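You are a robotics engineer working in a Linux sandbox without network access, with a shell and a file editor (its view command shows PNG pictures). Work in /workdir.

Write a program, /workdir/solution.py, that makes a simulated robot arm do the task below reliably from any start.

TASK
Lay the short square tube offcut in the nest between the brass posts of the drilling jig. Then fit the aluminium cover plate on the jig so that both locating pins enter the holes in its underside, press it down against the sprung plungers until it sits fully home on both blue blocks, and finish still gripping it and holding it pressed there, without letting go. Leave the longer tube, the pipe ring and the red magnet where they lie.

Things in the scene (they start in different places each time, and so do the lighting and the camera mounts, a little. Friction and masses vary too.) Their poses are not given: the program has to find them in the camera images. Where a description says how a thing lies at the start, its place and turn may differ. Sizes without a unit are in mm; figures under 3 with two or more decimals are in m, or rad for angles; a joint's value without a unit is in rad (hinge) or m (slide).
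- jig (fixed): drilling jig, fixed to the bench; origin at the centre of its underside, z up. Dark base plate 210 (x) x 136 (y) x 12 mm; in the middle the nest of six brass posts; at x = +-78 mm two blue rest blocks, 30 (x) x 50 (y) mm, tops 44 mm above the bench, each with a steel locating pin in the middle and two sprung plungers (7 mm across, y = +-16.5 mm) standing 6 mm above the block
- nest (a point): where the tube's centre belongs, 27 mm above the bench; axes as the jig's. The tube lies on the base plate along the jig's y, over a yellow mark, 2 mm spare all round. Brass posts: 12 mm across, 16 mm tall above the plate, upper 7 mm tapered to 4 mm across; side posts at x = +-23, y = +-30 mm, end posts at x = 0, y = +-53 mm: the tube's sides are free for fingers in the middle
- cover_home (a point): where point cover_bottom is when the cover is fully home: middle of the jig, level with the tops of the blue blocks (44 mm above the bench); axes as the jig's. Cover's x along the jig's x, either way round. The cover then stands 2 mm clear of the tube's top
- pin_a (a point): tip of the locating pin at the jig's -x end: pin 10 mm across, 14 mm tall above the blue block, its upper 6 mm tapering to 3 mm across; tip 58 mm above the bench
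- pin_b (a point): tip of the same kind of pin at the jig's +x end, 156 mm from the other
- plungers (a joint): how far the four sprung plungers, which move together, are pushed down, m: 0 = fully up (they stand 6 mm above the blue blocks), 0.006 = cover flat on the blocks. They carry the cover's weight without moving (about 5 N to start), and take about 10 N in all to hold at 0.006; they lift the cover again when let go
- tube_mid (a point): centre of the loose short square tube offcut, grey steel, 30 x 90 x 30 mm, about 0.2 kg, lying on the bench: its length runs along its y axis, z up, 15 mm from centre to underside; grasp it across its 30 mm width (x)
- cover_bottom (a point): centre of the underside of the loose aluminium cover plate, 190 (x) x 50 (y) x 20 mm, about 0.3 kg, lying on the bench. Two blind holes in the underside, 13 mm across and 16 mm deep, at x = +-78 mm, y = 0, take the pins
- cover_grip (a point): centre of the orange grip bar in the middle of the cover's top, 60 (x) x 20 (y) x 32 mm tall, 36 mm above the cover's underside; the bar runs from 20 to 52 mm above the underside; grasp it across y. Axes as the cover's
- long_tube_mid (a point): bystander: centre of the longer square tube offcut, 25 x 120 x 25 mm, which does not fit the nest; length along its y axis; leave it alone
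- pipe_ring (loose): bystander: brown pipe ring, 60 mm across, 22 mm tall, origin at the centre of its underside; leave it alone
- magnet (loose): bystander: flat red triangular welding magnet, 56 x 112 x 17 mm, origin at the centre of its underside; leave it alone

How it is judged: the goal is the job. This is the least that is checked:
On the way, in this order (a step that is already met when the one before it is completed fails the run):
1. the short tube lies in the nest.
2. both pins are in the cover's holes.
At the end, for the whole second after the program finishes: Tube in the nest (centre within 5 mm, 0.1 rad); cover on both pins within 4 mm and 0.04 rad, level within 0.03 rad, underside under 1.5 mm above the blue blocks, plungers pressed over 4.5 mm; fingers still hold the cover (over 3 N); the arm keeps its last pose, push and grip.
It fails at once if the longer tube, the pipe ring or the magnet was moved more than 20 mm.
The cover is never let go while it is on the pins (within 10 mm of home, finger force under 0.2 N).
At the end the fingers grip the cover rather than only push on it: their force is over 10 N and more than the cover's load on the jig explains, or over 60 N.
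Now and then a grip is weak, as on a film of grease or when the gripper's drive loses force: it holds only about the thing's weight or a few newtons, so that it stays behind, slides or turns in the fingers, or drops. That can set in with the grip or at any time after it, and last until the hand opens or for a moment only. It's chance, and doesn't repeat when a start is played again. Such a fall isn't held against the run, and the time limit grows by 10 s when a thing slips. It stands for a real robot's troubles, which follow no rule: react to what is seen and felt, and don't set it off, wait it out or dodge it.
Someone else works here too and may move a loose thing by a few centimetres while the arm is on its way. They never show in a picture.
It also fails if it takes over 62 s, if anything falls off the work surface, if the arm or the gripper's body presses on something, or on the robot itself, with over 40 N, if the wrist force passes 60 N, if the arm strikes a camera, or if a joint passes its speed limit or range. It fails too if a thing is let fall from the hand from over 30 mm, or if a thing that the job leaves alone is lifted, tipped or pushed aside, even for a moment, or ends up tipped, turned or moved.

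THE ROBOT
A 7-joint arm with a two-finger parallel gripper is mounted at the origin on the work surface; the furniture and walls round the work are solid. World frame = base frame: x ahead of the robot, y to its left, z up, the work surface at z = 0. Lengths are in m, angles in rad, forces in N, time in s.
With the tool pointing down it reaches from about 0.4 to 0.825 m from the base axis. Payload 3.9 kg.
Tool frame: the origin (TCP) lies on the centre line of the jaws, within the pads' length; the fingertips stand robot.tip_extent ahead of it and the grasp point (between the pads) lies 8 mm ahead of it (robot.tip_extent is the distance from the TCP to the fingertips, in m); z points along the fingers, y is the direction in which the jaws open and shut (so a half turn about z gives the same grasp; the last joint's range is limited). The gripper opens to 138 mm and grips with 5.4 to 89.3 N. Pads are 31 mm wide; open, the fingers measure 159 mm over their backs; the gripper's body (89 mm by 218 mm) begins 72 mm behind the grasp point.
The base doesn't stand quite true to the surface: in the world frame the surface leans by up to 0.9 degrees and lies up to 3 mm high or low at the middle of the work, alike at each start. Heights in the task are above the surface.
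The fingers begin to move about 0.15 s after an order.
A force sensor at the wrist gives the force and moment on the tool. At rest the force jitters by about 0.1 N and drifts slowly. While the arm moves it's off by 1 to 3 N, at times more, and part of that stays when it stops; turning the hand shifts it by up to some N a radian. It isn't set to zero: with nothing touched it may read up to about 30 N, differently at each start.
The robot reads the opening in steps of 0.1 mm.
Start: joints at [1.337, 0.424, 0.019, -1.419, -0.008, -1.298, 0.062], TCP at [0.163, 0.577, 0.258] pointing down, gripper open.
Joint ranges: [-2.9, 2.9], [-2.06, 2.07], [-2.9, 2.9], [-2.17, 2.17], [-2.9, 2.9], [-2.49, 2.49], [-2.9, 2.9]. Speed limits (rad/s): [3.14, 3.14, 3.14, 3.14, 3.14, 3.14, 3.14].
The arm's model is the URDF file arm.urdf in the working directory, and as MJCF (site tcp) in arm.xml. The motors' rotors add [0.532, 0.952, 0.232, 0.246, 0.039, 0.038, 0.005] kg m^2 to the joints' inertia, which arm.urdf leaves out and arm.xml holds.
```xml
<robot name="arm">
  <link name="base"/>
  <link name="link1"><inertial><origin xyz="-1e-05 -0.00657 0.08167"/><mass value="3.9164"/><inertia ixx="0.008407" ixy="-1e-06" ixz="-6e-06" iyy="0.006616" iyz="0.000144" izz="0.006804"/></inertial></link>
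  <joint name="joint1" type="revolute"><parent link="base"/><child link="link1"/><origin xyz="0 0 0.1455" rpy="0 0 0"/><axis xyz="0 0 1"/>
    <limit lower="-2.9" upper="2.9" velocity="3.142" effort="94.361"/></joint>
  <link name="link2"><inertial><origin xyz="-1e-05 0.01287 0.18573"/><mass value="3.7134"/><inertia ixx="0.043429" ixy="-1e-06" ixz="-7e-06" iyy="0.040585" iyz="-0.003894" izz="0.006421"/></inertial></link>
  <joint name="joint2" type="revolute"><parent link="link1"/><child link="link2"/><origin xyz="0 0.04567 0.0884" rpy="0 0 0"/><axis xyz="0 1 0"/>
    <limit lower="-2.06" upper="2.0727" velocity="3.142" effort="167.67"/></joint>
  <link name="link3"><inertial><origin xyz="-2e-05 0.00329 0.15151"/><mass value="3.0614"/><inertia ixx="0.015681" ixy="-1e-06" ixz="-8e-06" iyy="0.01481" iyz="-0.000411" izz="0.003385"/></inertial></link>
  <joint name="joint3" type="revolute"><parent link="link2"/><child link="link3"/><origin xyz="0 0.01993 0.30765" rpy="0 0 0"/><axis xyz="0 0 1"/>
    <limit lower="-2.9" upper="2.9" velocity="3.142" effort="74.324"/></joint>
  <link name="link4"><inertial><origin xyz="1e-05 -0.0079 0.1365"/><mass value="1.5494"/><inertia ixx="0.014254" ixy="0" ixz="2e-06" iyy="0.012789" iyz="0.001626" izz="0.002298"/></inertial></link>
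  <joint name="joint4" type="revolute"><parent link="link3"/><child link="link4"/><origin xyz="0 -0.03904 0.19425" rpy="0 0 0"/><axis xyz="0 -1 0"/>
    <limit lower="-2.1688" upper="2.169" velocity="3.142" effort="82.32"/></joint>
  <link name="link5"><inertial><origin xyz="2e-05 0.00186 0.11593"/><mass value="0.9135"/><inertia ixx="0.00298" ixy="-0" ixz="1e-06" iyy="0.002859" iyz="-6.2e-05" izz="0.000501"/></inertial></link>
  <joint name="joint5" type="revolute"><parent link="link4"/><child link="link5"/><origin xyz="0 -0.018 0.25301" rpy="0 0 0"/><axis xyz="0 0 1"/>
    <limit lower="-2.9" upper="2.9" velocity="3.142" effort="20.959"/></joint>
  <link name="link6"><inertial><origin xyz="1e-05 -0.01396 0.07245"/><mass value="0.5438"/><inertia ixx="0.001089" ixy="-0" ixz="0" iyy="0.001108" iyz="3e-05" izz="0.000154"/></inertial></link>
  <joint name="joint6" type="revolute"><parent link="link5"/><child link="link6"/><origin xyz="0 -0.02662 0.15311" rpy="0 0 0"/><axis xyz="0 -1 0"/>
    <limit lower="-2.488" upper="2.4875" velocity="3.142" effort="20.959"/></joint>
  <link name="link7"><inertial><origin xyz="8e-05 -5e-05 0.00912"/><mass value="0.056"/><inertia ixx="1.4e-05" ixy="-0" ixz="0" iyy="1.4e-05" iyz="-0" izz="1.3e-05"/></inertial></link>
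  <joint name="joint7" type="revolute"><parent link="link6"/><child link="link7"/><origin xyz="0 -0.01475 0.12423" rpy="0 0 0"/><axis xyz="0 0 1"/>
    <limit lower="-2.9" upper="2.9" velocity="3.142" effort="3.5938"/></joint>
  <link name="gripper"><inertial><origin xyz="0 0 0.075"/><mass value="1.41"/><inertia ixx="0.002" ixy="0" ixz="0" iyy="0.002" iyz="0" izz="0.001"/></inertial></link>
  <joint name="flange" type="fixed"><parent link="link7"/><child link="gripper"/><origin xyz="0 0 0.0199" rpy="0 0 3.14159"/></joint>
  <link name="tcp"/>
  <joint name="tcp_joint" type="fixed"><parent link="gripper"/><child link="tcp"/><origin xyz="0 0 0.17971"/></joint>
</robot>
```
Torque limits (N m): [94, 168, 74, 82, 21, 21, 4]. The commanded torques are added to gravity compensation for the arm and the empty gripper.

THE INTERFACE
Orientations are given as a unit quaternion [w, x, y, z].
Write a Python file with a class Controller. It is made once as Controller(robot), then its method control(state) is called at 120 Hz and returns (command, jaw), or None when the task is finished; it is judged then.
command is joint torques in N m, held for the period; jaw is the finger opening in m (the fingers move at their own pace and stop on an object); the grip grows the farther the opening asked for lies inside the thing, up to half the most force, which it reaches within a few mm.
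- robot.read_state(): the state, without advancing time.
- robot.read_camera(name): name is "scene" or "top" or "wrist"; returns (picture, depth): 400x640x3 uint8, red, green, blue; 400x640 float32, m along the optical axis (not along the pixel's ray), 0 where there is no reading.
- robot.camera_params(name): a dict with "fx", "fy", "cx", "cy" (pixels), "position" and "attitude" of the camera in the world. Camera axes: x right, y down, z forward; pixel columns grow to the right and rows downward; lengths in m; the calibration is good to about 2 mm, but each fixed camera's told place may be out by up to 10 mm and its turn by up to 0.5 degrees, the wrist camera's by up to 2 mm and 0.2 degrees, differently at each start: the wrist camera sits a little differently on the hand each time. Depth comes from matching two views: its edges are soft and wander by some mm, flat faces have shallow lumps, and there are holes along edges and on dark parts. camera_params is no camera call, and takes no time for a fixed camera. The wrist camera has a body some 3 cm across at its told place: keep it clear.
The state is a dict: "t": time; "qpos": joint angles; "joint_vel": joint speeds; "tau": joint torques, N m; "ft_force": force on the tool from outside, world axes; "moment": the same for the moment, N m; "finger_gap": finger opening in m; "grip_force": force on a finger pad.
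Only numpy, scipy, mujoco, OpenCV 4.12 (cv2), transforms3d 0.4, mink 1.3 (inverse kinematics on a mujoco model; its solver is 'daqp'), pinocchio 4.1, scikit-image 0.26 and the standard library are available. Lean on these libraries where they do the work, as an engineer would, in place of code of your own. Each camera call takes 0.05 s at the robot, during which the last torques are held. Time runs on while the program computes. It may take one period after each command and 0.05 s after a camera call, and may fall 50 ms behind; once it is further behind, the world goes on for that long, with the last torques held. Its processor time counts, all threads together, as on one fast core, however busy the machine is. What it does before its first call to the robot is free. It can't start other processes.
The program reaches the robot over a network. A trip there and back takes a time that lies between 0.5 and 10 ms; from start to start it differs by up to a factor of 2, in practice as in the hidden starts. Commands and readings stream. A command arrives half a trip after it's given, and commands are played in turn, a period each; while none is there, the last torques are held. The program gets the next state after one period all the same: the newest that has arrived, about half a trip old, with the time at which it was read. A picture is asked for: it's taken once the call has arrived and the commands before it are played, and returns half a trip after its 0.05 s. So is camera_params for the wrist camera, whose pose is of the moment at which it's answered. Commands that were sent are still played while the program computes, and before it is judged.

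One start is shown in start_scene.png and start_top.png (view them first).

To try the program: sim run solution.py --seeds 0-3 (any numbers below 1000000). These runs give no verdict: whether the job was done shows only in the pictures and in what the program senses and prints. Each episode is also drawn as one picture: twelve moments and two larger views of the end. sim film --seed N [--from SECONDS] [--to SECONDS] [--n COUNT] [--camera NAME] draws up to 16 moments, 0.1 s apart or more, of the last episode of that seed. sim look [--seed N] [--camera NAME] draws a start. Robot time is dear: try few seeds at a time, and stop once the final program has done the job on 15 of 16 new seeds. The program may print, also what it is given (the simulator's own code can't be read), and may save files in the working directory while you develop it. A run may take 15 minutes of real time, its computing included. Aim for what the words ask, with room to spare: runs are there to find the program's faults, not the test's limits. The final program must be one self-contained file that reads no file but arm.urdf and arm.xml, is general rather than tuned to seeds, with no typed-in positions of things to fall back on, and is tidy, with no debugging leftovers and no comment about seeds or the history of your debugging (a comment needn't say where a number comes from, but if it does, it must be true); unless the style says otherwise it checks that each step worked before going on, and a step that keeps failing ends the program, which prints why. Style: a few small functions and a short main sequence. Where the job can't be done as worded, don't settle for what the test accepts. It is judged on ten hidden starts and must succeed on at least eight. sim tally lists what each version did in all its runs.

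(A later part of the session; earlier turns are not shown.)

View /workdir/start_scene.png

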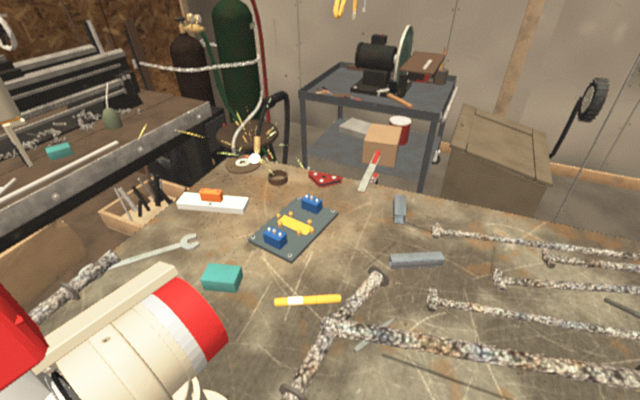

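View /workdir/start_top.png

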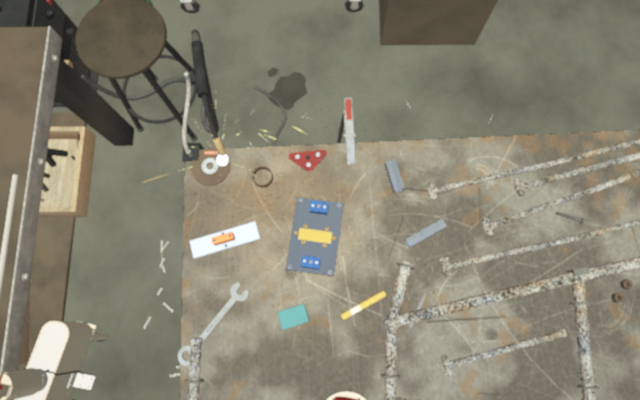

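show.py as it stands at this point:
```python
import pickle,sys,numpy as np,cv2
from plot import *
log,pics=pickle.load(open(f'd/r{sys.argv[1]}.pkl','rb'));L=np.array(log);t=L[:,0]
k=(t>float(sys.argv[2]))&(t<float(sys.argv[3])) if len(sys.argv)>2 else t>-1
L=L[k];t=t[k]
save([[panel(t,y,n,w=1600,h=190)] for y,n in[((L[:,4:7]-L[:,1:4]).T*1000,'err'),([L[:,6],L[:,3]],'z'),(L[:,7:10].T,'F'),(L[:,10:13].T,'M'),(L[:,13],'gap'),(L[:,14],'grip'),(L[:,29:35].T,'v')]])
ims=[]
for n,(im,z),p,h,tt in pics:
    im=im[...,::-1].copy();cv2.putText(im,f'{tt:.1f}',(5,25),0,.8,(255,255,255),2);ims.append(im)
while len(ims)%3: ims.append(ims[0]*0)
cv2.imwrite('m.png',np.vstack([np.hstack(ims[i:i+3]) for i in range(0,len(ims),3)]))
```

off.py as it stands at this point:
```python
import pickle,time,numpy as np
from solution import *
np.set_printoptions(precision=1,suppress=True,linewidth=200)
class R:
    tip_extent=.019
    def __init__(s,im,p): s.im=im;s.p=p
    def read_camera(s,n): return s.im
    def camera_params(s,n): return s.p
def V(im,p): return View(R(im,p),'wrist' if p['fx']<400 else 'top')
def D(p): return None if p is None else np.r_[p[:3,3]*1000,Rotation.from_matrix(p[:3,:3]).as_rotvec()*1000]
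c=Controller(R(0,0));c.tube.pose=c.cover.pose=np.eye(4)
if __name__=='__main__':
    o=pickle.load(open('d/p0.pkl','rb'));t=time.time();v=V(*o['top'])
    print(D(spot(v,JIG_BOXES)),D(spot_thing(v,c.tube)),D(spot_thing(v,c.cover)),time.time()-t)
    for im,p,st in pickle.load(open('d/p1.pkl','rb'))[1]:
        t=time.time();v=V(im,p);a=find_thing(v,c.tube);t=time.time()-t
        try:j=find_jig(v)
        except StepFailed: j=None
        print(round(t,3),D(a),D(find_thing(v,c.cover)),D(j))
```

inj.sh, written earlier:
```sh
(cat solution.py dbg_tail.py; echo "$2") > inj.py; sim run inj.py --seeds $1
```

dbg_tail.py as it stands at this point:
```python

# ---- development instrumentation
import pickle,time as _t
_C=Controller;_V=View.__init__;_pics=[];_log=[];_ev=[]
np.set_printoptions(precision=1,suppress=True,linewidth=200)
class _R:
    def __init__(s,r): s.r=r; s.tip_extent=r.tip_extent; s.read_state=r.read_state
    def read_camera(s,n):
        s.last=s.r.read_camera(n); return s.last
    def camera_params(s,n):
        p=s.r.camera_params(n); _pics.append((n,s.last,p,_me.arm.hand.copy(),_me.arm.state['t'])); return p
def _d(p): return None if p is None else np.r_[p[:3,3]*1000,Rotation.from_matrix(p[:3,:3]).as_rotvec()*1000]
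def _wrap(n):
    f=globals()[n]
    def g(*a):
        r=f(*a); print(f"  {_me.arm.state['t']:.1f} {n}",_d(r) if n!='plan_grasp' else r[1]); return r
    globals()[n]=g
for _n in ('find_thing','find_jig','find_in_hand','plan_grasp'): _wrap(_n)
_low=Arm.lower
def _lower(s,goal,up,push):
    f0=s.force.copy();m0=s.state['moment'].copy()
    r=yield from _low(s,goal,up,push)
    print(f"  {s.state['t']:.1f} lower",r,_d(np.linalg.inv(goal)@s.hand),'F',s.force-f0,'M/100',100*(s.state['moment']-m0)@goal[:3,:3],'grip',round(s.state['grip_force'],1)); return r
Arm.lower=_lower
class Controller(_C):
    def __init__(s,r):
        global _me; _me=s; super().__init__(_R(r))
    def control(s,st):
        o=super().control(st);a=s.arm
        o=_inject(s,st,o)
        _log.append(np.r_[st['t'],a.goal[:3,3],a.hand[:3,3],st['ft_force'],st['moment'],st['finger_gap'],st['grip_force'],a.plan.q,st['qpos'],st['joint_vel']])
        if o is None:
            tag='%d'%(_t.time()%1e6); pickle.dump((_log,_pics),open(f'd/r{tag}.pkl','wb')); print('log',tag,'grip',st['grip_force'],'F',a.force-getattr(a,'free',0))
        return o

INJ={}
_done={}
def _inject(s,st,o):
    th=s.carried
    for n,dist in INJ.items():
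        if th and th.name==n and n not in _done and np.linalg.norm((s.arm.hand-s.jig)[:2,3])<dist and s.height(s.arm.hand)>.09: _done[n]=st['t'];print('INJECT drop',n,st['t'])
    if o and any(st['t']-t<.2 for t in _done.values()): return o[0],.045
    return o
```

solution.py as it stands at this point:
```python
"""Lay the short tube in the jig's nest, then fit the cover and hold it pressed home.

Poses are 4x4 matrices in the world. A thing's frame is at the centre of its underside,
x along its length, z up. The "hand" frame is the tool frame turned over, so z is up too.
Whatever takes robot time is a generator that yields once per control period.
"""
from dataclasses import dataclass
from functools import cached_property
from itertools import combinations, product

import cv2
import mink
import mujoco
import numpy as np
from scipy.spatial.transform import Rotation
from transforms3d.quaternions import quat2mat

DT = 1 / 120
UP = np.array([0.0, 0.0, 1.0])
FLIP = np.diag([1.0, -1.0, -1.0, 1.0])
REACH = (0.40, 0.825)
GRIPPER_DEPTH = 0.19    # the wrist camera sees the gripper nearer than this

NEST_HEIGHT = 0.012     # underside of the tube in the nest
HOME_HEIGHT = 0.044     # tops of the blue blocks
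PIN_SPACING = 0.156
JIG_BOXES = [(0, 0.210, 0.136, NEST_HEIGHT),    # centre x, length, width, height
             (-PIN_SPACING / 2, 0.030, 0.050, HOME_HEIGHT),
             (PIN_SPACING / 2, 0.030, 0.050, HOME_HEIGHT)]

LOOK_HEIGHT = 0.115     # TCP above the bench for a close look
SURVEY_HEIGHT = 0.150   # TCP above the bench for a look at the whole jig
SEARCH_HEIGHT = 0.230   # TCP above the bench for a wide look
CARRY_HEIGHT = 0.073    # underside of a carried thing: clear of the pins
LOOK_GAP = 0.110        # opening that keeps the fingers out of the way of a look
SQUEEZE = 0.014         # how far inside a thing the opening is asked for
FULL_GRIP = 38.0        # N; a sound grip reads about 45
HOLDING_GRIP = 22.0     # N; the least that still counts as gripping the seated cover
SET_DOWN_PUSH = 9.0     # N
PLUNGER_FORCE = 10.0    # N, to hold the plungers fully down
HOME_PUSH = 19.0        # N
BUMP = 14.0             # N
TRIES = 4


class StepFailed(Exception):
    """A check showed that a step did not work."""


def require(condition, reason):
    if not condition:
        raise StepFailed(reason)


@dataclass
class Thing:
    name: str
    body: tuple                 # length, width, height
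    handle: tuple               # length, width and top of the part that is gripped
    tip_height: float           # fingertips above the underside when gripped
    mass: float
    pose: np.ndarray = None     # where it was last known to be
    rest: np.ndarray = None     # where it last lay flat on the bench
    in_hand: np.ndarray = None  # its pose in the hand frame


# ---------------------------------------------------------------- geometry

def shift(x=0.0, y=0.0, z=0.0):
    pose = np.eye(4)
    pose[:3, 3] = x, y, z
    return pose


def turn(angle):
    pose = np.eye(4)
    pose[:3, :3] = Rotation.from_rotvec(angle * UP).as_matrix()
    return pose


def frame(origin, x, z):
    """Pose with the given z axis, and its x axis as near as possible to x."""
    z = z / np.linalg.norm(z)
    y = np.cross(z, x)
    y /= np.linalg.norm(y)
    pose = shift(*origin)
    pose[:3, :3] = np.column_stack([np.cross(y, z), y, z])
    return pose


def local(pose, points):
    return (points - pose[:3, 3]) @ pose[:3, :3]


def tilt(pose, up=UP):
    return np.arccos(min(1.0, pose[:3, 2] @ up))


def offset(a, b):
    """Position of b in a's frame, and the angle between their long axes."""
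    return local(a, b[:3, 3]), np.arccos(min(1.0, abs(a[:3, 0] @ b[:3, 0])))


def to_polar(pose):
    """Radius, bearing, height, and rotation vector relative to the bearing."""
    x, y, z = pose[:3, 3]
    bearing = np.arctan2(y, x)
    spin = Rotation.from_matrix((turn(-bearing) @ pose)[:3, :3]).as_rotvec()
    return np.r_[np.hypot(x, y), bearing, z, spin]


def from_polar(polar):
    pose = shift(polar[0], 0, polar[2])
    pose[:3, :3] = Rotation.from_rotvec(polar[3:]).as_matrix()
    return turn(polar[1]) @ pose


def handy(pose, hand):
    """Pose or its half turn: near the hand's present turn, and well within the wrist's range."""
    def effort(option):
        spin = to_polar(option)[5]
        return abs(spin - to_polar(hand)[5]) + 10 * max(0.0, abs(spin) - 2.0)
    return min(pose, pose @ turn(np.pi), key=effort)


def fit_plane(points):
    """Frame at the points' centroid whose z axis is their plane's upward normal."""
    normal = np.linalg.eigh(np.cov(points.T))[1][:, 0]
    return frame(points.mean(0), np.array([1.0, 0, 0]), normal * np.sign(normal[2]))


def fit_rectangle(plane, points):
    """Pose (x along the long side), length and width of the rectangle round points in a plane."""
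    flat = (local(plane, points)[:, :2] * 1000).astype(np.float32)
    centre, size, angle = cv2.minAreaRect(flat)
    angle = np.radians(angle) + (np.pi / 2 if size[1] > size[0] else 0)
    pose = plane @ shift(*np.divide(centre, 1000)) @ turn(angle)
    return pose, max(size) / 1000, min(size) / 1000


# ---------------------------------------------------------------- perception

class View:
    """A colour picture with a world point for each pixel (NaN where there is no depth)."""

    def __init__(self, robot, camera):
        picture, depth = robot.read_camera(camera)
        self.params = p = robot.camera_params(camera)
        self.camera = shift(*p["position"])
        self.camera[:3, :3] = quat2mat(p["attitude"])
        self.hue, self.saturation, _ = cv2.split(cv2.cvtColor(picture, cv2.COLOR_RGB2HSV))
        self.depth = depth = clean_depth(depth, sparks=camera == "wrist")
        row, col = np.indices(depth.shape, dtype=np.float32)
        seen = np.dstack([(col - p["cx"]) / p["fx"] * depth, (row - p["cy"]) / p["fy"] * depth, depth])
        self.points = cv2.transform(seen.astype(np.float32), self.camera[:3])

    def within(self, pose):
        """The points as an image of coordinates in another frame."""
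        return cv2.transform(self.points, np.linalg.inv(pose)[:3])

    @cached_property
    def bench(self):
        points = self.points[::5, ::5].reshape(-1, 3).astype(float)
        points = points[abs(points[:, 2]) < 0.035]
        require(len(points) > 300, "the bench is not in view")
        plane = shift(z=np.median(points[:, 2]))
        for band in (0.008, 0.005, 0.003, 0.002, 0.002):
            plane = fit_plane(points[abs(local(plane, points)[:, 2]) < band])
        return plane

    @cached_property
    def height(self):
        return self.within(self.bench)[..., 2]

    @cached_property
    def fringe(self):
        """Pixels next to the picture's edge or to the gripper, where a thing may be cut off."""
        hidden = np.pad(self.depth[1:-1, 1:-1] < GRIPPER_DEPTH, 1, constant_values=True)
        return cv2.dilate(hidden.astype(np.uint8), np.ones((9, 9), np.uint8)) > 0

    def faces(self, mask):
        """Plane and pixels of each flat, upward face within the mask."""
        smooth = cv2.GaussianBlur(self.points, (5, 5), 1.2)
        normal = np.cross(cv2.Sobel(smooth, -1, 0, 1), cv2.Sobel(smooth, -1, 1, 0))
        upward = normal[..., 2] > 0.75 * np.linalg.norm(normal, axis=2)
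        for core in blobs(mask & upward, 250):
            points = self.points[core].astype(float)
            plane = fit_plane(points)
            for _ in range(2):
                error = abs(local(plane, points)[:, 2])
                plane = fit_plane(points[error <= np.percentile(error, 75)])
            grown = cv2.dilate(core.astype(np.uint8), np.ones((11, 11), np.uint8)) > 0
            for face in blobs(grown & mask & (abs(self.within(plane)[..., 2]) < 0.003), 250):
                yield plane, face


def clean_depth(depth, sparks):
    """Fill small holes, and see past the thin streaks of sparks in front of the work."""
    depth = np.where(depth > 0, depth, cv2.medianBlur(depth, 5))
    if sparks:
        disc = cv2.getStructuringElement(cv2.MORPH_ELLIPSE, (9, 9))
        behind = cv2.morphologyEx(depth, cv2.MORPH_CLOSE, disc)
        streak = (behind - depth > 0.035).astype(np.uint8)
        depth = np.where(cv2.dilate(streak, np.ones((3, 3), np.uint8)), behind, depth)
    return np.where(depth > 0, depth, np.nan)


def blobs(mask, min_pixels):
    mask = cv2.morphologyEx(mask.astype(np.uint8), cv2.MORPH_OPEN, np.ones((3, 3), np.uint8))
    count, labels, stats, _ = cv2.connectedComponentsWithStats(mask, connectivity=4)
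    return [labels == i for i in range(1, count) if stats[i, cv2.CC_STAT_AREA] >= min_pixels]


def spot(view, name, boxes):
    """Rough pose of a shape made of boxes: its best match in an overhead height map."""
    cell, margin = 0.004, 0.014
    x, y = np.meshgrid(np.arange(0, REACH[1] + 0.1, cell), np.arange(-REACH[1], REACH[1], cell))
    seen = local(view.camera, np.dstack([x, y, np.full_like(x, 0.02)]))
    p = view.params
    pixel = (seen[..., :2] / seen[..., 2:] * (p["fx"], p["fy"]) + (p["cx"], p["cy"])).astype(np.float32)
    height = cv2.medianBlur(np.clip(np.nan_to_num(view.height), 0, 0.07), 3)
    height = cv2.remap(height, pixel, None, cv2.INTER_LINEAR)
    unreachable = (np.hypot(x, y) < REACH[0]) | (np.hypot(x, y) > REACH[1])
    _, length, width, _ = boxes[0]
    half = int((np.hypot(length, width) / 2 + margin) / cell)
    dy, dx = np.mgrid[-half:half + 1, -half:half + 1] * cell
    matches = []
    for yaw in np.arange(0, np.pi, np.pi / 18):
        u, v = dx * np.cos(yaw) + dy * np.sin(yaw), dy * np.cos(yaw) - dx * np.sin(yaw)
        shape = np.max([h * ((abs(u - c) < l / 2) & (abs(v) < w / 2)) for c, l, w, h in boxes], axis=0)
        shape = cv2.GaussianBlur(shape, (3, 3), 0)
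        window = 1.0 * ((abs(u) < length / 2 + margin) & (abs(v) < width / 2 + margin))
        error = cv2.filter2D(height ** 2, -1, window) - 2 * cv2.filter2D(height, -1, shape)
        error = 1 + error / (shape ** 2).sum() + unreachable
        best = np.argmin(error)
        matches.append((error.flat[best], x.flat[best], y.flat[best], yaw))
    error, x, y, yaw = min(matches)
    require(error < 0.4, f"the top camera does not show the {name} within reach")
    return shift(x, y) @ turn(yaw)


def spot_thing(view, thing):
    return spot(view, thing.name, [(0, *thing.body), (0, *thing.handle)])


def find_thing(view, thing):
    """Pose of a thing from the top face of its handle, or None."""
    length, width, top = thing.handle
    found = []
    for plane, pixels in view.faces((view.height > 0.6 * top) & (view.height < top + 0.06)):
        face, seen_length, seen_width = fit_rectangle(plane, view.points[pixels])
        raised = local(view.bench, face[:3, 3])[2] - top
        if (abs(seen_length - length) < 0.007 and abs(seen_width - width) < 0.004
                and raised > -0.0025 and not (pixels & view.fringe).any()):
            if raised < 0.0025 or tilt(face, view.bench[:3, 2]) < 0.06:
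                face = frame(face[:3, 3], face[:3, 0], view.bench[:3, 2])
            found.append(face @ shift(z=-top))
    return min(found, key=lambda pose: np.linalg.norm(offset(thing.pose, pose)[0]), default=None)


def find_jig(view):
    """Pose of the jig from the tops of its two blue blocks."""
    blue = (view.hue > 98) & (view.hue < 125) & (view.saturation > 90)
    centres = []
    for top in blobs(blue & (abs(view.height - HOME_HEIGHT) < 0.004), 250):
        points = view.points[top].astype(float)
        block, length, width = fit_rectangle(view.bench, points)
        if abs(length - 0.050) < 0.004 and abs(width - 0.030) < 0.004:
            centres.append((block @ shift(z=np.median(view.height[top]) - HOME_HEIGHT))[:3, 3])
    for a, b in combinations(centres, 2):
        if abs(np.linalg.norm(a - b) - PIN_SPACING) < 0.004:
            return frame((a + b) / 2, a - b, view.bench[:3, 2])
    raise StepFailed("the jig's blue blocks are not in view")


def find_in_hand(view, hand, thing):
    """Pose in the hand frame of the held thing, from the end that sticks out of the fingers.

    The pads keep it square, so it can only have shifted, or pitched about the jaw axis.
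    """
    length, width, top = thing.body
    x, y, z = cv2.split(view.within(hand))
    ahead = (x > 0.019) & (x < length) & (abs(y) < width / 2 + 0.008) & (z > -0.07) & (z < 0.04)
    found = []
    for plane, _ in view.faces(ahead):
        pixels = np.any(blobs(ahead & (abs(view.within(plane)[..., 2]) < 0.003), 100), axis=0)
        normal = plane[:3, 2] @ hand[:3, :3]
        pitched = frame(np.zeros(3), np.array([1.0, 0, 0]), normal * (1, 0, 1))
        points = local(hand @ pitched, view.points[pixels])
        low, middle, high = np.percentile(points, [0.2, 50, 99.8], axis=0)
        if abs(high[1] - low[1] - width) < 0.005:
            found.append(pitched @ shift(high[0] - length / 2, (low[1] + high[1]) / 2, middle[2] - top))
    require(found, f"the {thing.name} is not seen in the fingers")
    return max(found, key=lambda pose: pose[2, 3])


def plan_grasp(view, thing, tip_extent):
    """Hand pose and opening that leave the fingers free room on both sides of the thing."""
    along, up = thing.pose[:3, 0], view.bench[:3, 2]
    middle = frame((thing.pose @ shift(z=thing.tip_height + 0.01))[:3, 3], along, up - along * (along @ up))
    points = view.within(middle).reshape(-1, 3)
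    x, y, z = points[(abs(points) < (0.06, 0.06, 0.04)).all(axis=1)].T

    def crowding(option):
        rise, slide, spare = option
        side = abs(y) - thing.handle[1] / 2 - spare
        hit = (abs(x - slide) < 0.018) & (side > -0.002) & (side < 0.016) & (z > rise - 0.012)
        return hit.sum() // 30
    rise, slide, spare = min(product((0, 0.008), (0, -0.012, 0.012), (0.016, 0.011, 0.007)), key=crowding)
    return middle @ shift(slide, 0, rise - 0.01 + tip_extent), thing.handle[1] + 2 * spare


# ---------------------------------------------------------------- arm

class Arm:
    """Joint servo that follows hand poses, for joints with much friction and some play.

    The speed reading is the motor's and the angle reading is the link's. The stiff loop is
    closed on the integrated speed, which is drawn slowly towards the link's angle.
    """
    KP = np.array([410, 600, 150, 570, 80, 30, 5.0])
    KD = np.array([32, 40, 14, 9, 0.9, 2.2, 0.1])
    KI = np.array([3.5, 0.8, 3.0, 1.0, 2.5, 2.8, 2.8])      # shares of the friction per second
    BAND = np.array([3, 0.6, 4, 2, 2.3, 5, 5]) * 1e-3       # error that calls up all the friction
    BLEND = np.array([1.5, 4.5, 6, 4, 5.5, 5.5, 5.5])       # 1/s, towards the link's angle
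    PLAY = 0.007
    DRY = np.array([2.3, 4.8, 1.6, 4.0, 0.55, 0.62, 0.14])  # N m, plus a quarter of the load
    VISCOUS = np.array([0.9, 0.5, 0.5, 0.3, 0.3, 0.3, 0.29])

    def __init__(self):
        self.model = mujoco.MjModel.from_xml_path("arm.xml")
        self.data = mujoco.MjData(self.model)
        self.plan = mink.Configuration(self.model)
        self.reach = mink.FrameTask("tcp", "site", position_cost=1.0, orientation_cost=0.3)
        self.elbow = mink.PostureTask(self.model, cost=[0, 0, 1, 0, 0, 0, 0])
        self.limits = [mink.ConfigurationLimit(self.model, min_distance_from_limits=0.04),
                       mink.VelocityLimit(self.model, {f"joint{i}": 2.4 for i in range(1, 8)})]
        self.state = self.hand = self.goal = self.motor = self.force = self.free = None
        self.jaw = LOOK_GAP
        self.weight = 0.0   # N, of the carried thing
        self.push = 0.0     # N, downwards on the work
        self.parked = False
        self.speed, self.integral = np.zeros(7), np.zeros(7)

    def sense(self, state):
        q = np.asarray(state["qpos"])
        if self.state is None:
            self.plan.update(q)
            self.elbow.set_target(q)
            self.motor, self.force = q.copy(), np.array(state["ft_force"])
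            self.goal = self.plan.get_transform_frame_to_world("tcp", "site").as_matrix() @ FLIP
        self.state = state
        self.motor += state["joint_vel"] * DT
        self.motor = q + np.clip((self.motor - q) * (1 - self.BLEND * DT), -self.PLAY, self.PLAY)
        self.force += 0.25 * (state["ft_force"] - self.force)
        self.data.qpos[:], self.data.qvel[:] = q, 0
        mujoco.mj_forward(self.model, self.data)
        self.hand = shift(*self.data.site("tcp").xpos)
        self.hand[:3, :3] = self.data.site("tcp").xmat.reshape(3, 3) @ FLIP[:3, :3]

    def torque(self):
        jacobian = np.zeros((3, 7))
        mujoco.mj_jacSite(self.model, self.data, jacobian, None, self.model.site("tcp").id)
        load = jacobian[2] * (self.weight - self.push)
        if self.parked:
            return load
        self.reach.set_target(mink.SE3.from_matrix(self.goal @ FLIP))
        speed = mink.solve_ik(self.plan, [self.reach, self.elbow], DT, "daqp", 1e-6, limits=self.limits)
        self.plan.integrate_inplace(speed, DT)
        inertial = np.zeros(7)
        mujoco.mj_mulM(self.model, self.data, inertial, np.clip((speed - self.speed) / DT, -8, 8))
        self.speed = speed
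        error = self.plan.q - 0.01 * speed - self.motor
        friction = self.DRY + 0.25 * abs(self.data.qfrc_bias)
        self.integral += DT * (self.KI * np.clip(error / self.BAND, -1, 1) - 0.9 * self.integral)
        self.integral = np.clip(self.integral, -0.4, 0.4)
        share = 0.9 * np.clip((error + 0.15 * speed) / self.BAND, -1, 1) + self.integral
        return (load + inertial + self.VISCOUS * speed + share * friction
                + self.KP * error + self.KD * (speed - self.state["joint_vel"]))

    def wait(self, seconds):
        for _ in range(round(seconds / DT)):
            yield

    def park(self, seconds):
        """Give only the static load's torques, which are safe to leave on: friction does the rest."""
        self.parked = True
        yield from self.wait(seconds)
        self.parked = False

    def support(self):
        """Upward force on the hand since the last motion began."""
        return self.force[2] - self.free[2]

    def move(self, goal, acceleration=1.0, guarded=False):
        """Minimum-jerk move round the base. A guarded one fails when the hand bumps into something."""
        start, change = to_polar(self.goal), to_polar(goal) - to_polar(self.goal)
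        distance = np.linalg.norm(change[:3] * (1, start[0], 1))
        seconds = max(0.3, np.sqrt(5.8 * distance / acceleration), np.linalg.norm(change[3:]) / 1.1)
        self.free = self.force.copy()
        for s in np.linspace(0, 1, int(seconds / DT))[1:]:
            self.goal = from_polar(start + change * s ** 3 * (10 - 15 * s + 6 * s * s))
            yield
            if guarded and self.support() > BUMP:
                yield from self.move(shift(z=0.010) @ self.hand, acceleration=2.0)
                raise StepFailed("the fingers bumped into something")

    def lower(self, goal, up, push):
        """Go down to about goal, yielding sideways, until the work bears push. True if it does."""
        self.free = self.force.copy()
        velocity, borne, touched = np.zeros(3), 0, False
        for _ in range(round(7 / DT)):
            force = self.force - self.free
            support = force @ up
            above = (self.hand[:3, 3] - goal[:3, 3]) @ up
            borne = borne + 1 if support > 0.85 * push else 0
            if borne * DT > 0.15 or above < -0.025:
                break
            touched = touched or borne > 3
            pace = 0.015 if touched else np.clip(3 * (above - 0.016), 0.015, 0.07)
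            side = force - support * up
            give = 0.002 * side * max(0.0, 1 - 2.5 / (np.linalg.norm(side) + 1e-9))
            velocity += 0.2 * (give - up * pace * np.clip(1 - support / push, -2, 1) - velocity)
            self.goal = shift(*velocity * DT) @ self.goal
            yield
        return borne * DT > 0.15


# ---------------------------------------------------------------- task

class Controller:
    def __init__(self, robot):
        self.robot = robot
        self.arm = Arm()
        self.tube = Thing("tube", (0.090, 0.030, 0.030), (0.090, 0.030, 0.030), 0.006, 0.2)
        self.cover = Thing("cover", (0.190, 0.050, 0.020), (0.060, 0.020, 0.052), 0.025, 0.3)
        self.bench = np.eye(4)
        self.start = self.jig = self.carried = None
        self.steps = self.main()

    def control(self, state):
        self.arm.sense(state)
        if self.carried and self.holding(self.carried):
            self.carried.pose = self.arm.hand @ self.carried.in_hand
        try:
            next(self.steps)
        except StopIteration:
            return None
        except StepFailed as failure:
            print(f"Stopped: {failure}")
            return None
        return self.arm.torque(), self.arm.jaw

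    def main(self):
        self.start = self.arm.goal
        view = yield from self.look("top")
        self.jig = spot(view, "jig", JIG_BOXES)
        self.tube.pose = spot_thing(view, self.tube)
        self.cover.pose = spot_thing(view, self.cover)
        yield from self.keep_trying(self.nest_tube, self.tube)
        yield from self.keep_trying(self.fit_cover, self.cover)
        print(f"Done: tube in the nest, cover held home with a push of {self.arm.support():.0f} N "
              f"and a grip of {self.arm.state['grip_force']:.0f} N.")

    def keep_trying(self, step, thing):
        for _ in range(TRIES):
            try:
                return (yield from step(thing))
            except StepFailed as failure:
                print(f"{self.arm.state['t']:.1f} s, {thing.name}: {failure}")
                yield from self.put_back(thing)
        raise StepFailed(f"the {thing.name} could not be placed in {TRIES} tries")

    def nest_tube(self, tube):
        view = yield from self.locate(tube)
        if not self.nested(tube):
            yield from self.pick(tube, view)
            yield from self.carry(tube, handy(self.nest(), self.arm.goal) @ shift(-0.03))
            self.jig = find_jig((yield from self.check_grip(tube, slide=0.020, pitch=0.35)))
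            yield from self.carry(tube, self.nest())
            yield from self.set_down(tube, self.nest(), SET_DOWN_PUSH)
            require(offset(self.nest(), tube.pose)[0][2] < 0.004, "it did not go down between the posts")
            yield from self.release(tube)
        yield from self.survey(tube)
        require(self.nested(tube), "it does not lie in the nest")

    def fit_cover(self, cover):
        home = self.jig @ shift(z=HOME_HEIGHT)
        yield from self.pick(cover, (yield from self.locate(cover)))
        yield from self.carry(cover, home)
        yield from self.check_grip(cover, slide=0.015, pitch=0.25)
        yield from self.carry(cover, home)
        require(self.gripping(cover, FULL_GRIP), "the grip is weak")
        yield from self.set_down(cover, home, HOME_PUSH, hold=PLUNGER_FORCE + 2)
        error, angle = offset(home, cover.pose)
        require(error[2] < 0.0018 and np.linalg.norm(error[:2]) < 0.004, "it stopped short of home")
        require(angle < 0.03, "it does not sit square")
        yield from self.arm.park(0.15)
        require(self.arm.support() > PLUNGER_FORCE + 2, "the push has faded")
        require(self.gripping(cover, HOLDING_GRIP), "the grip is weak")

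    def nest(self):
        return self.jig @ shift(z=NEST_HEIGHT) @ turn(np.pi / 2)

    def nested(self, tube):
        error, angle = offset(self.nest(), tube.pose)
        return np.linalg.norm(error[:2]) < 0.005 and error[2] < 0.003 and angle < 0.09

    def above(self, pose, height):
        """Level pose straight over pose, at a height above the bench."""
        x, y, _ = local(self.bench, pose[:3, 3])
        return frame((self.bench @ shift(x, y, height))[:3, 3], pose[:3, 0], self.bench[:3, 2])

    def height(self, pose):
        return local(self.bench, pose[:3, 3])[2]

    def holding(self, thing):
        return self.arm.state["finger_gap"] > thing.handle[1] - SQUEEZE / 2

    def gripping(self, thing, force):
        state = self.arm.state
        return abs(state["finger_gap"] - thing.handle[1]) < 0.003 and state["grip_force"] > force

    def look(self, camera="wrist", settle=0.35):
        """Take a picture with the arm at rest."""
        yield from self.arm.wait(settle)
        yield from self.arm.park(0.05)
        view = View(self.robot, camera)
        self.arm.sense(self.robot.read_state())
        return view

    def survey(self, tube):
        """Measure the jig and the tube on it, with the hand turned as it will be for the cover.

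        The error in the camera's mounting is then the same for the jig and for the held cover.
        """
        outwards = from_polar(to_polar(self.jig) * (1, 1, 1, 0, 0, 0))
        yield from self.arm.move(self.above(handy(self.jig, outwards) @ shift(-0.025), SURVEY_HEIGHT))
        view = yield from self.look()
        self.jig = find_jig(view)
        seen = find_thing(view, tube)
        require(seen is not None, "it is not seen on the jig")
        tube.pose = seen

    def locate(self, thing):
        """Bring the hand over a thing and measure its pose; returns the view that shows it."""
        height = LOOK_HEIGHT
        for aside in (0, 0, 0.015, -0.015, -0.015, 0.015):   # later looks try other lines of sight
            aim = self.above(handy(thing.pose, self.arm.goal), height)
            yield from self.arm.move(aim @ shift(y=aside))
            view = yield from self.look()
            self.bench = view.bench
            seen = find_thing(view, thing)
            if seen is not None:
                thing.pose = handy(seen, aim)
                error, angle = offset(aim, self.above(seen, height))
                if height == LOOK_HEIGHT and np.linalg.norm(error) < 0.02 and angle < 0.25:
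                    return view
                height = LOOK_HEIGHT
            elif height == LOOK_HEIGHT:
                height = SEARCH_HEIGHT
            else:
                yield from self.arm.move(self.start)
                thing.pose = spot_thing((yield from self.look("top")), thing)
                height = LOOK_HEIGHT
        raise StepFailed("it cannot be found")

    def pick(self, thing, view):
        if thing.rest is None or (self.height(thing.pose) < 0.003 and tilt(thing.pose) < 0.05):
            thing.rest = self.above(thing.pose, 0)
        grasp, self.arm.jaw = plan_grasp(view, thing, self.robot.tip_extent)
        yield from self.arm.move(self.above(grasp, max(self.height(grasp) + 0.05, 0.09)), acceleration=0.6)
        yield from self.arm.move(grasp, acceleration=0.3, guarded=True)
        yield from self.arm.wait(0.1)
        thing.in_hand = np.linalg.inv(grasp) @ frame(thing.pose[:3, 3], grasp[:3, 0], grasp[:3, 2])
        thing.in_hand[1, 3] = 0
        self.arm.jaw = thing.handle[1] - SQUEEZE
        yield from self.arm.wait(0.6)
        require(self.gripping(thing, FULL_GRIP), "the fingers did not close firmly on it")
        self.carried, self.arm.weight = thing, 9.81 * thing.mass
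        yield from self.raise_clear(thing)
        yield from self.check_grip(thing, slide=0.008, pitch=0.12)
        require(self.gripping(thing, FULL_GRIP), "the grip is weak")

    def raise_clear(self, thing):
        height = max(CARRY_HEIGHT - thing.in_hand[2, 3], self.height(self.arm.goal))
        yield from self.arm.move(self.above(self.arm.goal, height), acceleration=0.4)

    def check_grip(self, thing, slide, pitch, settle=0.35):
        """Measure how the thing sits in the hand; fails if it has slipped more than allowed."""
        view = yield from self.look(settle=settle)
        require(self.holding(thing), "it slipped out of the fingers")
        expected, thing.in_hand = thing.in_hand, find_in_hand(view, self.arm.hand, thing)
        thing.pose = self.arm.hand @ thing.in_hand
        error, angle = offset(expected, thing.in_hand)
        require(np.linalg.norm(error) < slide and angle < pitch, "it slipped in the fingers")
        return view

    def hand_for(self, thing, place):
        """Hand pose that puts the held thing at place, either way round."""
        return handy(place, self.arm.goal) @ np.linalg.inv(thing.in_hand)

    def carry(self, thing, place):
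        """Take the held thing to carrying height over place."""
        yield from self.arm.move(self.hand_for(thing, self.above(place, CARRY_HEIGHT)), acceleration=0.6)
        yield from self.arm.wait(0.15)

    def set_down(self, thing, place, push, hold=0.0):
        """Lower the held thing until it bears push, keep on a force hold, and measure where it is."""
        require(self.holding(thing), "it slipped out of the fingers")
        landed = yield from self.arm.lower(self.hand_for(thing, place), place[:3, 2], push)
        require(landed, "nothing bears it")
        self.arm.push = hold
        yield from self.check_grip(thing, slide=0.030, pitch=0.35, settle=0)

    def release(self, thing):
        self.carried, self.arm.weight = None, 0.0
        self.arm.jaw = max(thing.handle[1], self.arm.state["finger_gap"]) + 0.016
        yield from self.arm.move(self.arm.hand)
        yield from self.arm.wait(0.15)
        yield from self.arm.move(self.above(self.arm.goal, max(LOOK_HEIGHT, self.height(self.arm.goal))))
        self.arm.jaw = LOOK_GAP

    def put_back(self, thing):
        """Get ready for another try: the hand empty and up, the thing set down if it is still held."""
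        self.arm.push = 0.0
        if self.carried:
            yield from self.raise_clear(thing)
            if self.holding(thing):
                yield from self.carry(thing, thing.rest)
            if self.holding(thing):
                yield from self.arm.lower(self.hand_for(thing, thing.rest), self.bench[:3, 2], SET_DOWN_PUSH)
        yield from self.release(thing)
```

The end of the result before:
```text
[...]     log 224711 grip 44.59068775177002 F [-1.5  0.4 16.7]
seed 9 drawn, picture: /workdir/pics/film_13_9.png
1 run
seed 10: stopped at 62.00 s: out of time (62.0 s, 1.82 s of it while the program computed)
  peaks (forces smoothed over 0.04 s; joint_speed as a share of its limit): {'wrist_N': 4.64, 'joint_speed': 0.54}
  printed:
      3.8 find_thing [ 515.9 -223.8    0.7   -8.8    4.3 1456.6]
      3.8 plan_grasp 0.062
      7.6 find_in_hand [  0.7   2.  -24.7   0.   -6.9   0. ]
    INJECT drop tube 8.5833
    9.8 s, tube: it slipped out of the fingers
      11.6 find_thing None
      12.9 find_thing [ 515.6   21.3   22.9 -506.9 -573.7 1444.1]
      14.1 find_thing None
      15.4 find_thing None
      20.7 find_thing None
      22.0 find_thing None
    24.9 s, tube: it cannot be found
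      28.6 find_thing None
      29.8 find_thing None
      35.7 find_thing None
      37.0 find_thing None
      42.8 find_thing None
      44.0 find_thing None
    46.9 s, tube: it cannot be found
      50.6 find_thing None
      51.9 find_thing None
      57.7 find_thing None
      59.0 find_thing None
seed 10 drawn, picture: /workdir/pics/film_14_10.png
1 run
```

```bash
cd /workdir; python show.py 224711 26 38; sim film --seed 10 --from 8.5 --to 15.5 --n 12 --camera wrist;  python -c "
import cv2,glob,os
f=max(glob.glob('pics/*'),key=os.path.getmtime);im=cv2.imread(f);print(f,im.shape);cv2.imwrite('f.png',im)"
```

View /workdir/f.png

View /workdir/g.png

```text
picture: /workdir/pics/part_1_10.png
pics/part_1_10.png (675, 1200, 3)
```

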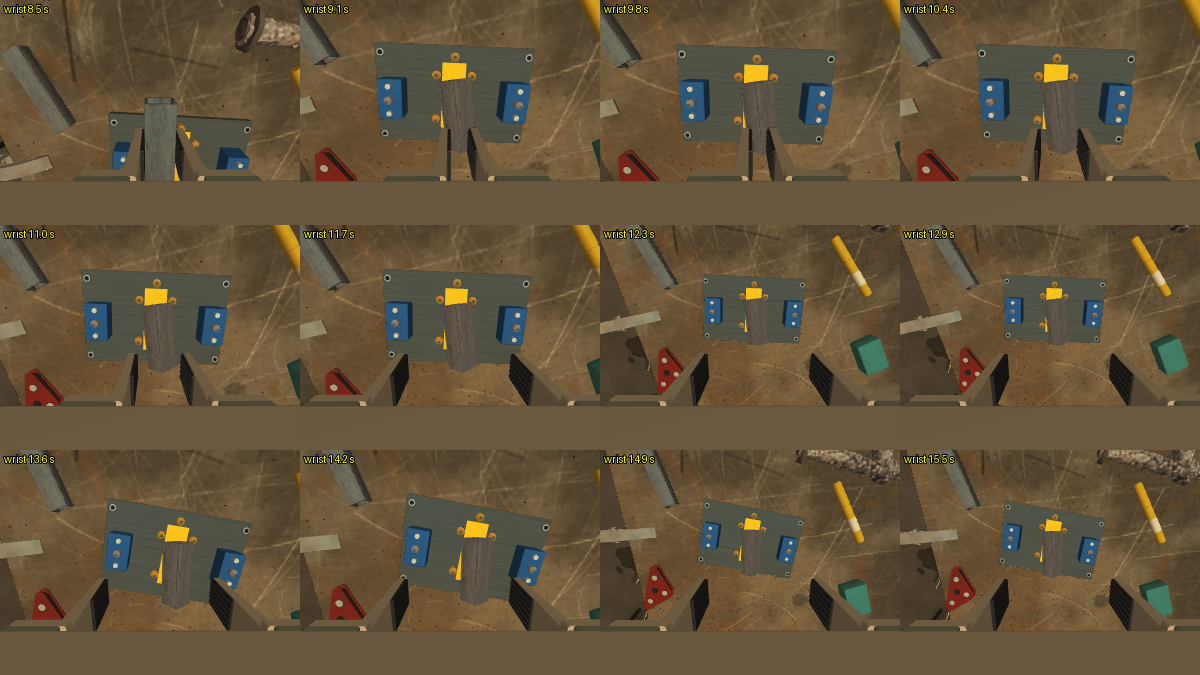

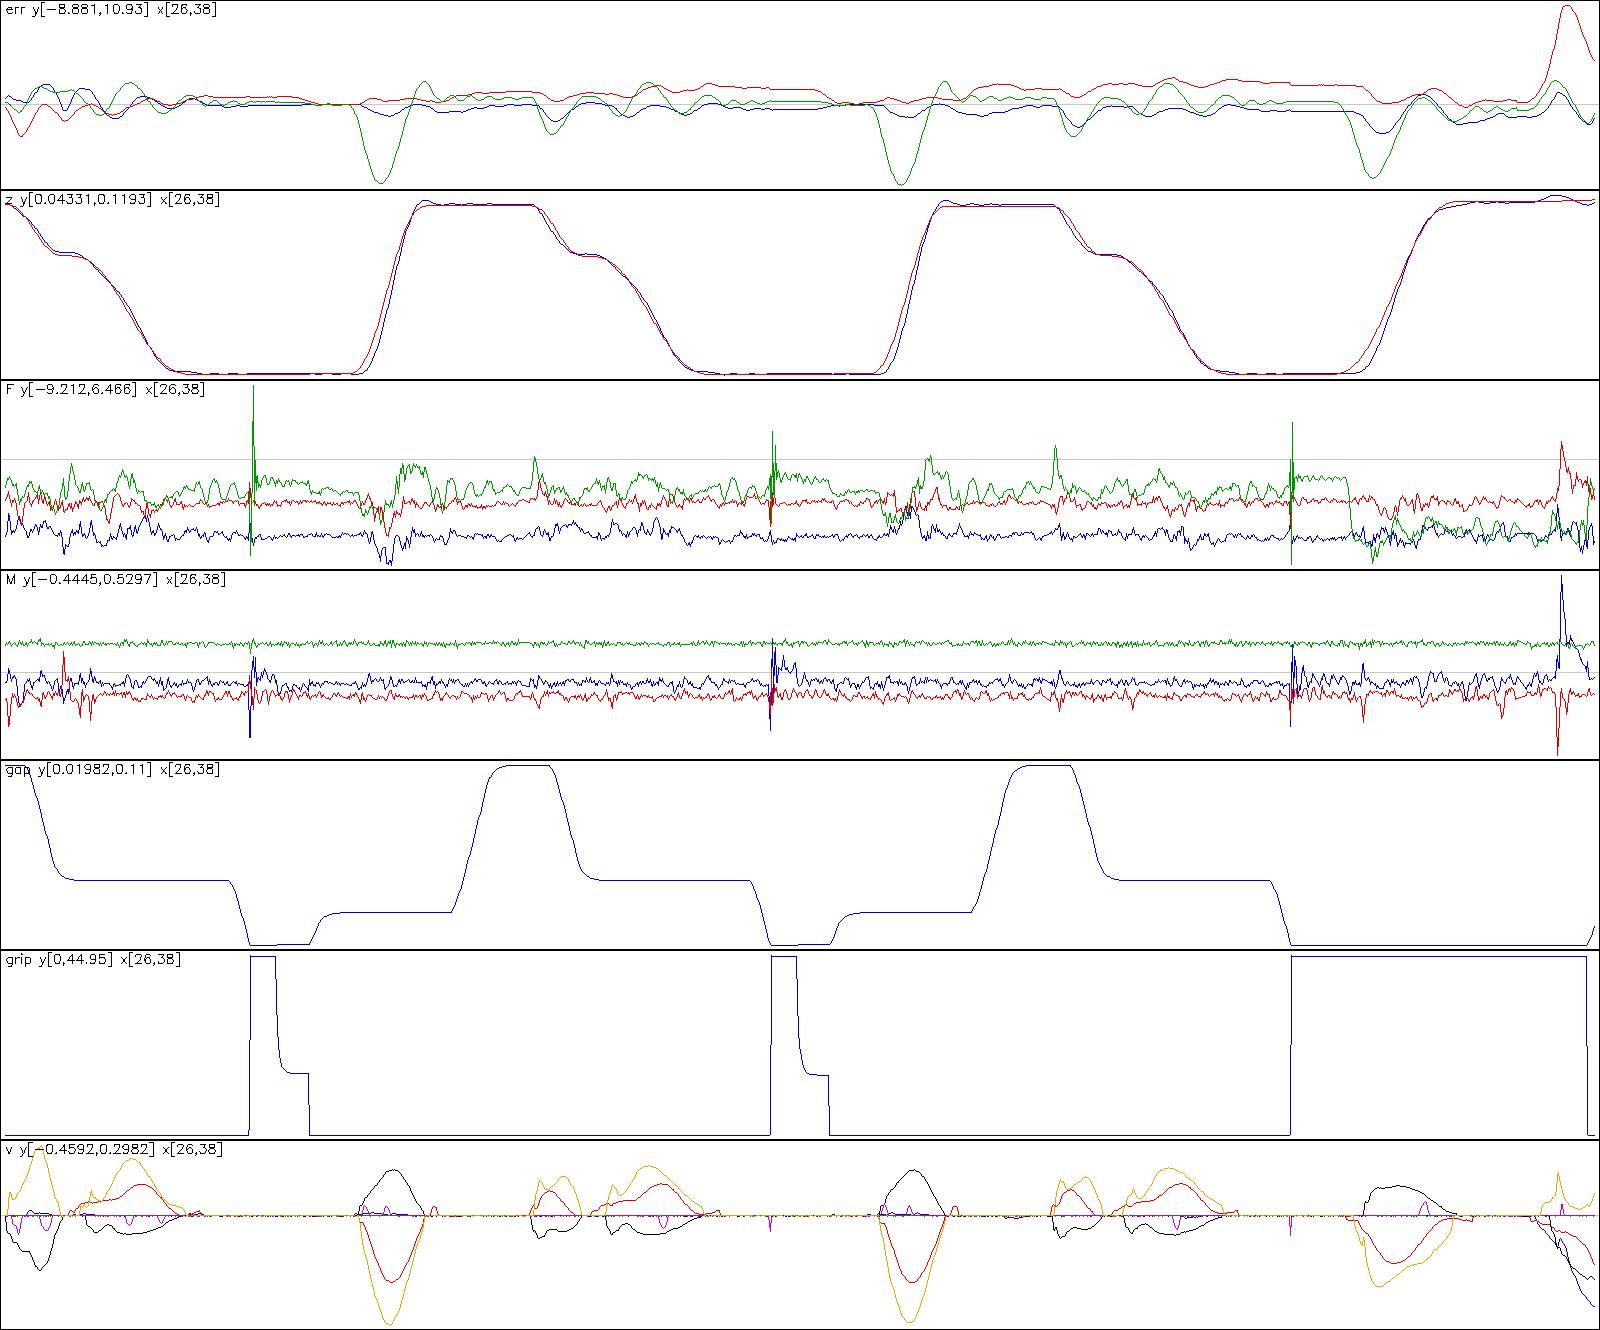

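```bash
cd /workdir; python - <<'E'
s=open('solution.py').read()
def rep(a,b):
    global s
    assert s.count(a)==1,a
    s=s.replace(a,b)
a=s.index('        upward = normal[..., 2]');b=s.index('            for _ in range(2):')
s=s[:a]+'''        normal /= np.linalg.norm(normal, axis=2, keepdims=True) + 1e-12
        for core in blobs(mask & (normal[..., 2] > 0.6), 250):
            sample = normal[core][::core.sum() // 200]
            commonest = sample[(sample @ sample.T > 0.97).sum(axis=0).argmax()]
            points = self.points[core][normal[core] @ commonest > 0.95].astype(float)
            if len(points) < 100:
                continue
            plane = fit_plane(points)
'''+s[b:]
rep('''    x, y, z = points[(abs(points) < (0.06, 0.06, 0.04)).all(axis=1)].T
''','''    x, y, z = points[(abs(points) < (0.06, 0.06, 0.04)).all(axis=1)].T
    roll = tilt(thing.pose, middle[:3, 2])
    width = thing.handle[1] * (np.cos(roll) + np.sin(roll))
''')
rep("side = abs(y) - thing.handle[1] / 2 - spare","side = abs(y) - width / 2 - spare")
rep("tip_extent), thing.handle[1] + 2 * spare","tip_extent), width + 2 * spare")
rep('''        require(self.gripping(thing, FULL_GRIP), "the fingers did not close firmly on it")
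        self.carried, self.arm.weight = thing, 9.81 * thing.mass
''','''        require(self.arm.state["grip_force"] > FULL_GRIP, "the fingers did not close firmly on it")
        require(self.arm.state["finger_gap"] < 1.5 * thing.handle[1], "the fingers closed on something wider")
        self.carried, self.arm.weight = thing, 9.81 * thing.mass
        require(self.gripping(thing, FULL_GRIP), "it is caught by its edges")
''')
rep('''        for _ in range(TRIES):
            try:
                return (yield from step(thing))
            except StepFailed as failure:
                print(f"{self.arm.state['t']:.1f} s, {thing.name}: {failure}")
                yield from self.put_back(thing)
        raise StepFailed(f"the {thing.name} could not be placed in {TRIES} tries")
''','''        for _ in range(TRIES):
            try:
                return (yield from step(thing))
            except StepFailed as failure:
                print(f"{self.arm.state['t']:.1f} s, {thing.name}: {failure}")
                yield from self.put_back(thing)
        raise GiveUp(f"the {thing.name} could not be placed in {TRIES} tries")
''')
rep('''def require(''','''class GiveUp(Exception):
    """Another try would not help."""


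def require(''')
rep('''        except StepFailed as failure:
            print(f"Stopped''','''        except (StepFailed, GiveUp) as failure:
            print(f"Stopped''')
rep('raise StepFailed("it cannot be found")','raise GiveUp(f"the {thing.name} cannot be found in a pose that can be gripped")')
rep("for aside in (0, 0, 0.015, -0.015, -0.015, 0.015): ","for aside in (0, 0, 0.015, -0.015, -0.015, 0.015, 0): ")
rep("TRIES = 4","TRIES = 5")
open('solution.py','w').write(s)
t=open('dbg_tail.py').read()
t=t.replace("        if o is None:\n","        if st['t']>STOP: o=None\n        if o is None:\n")+"STOP=61.5\n"
open('dbg_tail.py','w').write(t)
E
cat > reg.py <<'E'
import glob,sys
from off import *
for f in sorted(glob.glob('d/r*.pkl')):
  log,pics=pickle.load(open(f,'rb'));o=''
  for n,im,p,h,t in pics:
    if n=='top': continue
    v=V(im,p);k=''
    for ch,fn in(('t',lambda:find_thing(v,c.tube)),('c',lambda:find_thing(v,c.cover)),('j',lambda:find_jig(v)),('T',lambda:find_in_hand(v,h,c.tube)),('C',lambda:find_in_hand(v,h,c.cover))):
        try: k+=ch if fn() is not None else ''
        except StepFailed: pass
    o+=f' {t:.0f}:{k}'
  print(f,o)
E
python reg.py; sh inj.sh 10 "INJ={'tube':.05,'cover':.04}"
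```

```text
d/r224309.pkl  4:t 7:T 9:jT 15:tj 17:c 20:C 22:C 26:C
d/r224388.pkl  4:t 7:T 9:jT 15:tj 17:c 20:C 22:C 26:C
d/r224395.pkl  4:t 5:t 8:T 10:jT 16:tcj 17:c 19:tcj 20:c 21:tc 23:c 24:c 27:C 29:C 32:C
d/r224398.pkl  4:t 7:T 9:jT 15:tj 17:c 20:C 22:C 26:C
d/r224484.pkl  4:t 7:T 9:jT 15:tj 17:c 20:C 22:C 25:C
d/r224537.pkl  4:t 7:T 9:jT 15:tj 17:c 20:C 22:C 25:C
d/r224538.pkl  4:t 4:t 8:T 9:jT 16:tj 17:c 21:C 22:C 25:C
d/r224542.pkl  4:t 7:T 9:jT 15:tcj 17:c 20:c 24:C 26:C 29:C
d/r224545.pkl  4:t 7:T 9:jT 16:tj 18:c 21:C 23:C 27:C
d/r224711.pkl  4:tj 4:t 8:T 10:j 12:tj 13:tj 17:jT 18:jT 21:jT 24:tcj 26:c 30:c 34:c 37:C 40:c 42: 43:tc 44:c 48:tjC 50:C 53:C
seed 10: ran (47.98 s, 0.54 s of it while the program computed)
  peaks (forces smoothed over 0.04 s; joint_speed as a share of its limit): {'wrist_N': 28.47, 'joint_speed': 0.72}
  printed:
      3.8 find_thing [ 515.8 -223.5    0.7   -8.8    4.4 1445.7]
      3.8 plan_grasp 0.062
      7.6 find_in_hand [  0.9   1.6 -24.9   0.   -9.2   0. ]
    INJECT drop tube 8.5917
    9.8 s, tube: it slipped out of the fingers
      11.6 find_thing [ 508.9   23.7   22.2  266.5  -71.1 1666. ]
      12.4 find_thing [ 508.7   24.6   22.4  262.2  -75.2 1667.4]
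      12.4 plan_grasp 0.06510515752384041
      15.7 find_in_hand [ -0.    3.1 -25.1   0.  -12.    0. ]
      16.7 find_in_hand [  0.2   2.8 -25.1   0.  -14.    0. ]
      16.7 find_jig [ 509.6    1.7   -1.3   -8.4   -3.1 -208.9]
      20.0 lower True [-1.7  0.5  1.1  1.9  2.7  3.6] F [-1.  -0.6 11.9] M/100 [ -1.2 -86.1  -0.6] grip 41.8
      20.1 find_in_hand [  0.1   2.9 -24.8   0.  -15.6   0. ]
      23.0 find_jig [ 507.7    3.3   -1.1   -5.8   -2.9 -211.5]
      23.0 find_thing [ 506.5    5.5   11.    -6.6    2.2 1354.1]
      24.8 find_thing [485.4 310.7  -3.2  -6.   -0.6 202.9]
      24.8 plan_grasp 0.052000000000000005
      28.4 find_in_hand [ -1.7   1.9 -44.2   0.   -0.1   0. ]
    INJECT drop cover 29.6
      30.7 find_in_hand [ -4.2   1.9 -67.4   0.   -1.    0. ]
    30.7 s, cover: it slipped in the fingers
      36.0 lower True [-0.   1.4 -0.2  2.   1.1  3.5] F [ 0.   0.  10.3] M/100 [21.2 13.6 -1.7] grip 44.6
      37.7 find_thing [487.7 312.2  -3.5  -5.4  -1.4 206.9]
      37.7 plan_grasp 0.052000000000000005
      41.3 find_in_hand [ -2.6   1.9 -43.7   0.   -0.3   0. ]
      43.7 find_in_hand [ -2.6   2.1 -43.7   0.   -1.1   0. ]
      46.4 lower True [-0.2  0.6 -0.1  1.7  1.7  0.7] F [-2.3  0.4 16.8] M/100 [-16.4   7.7   0.6] grip 44.6
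      46.5 find_in_hand [ -2.7   2.  -43.5   0.   -1.8   0. ]
    Done: tube in the nest, cover held home with a push of 17 N and a grip of 45 N.
    log 224887 grip 44.64161217212677 F [-2.3  0.4 16.7]
seed 10 drawn, picture: /workdir/pics/film_15_10.png
1 run
```

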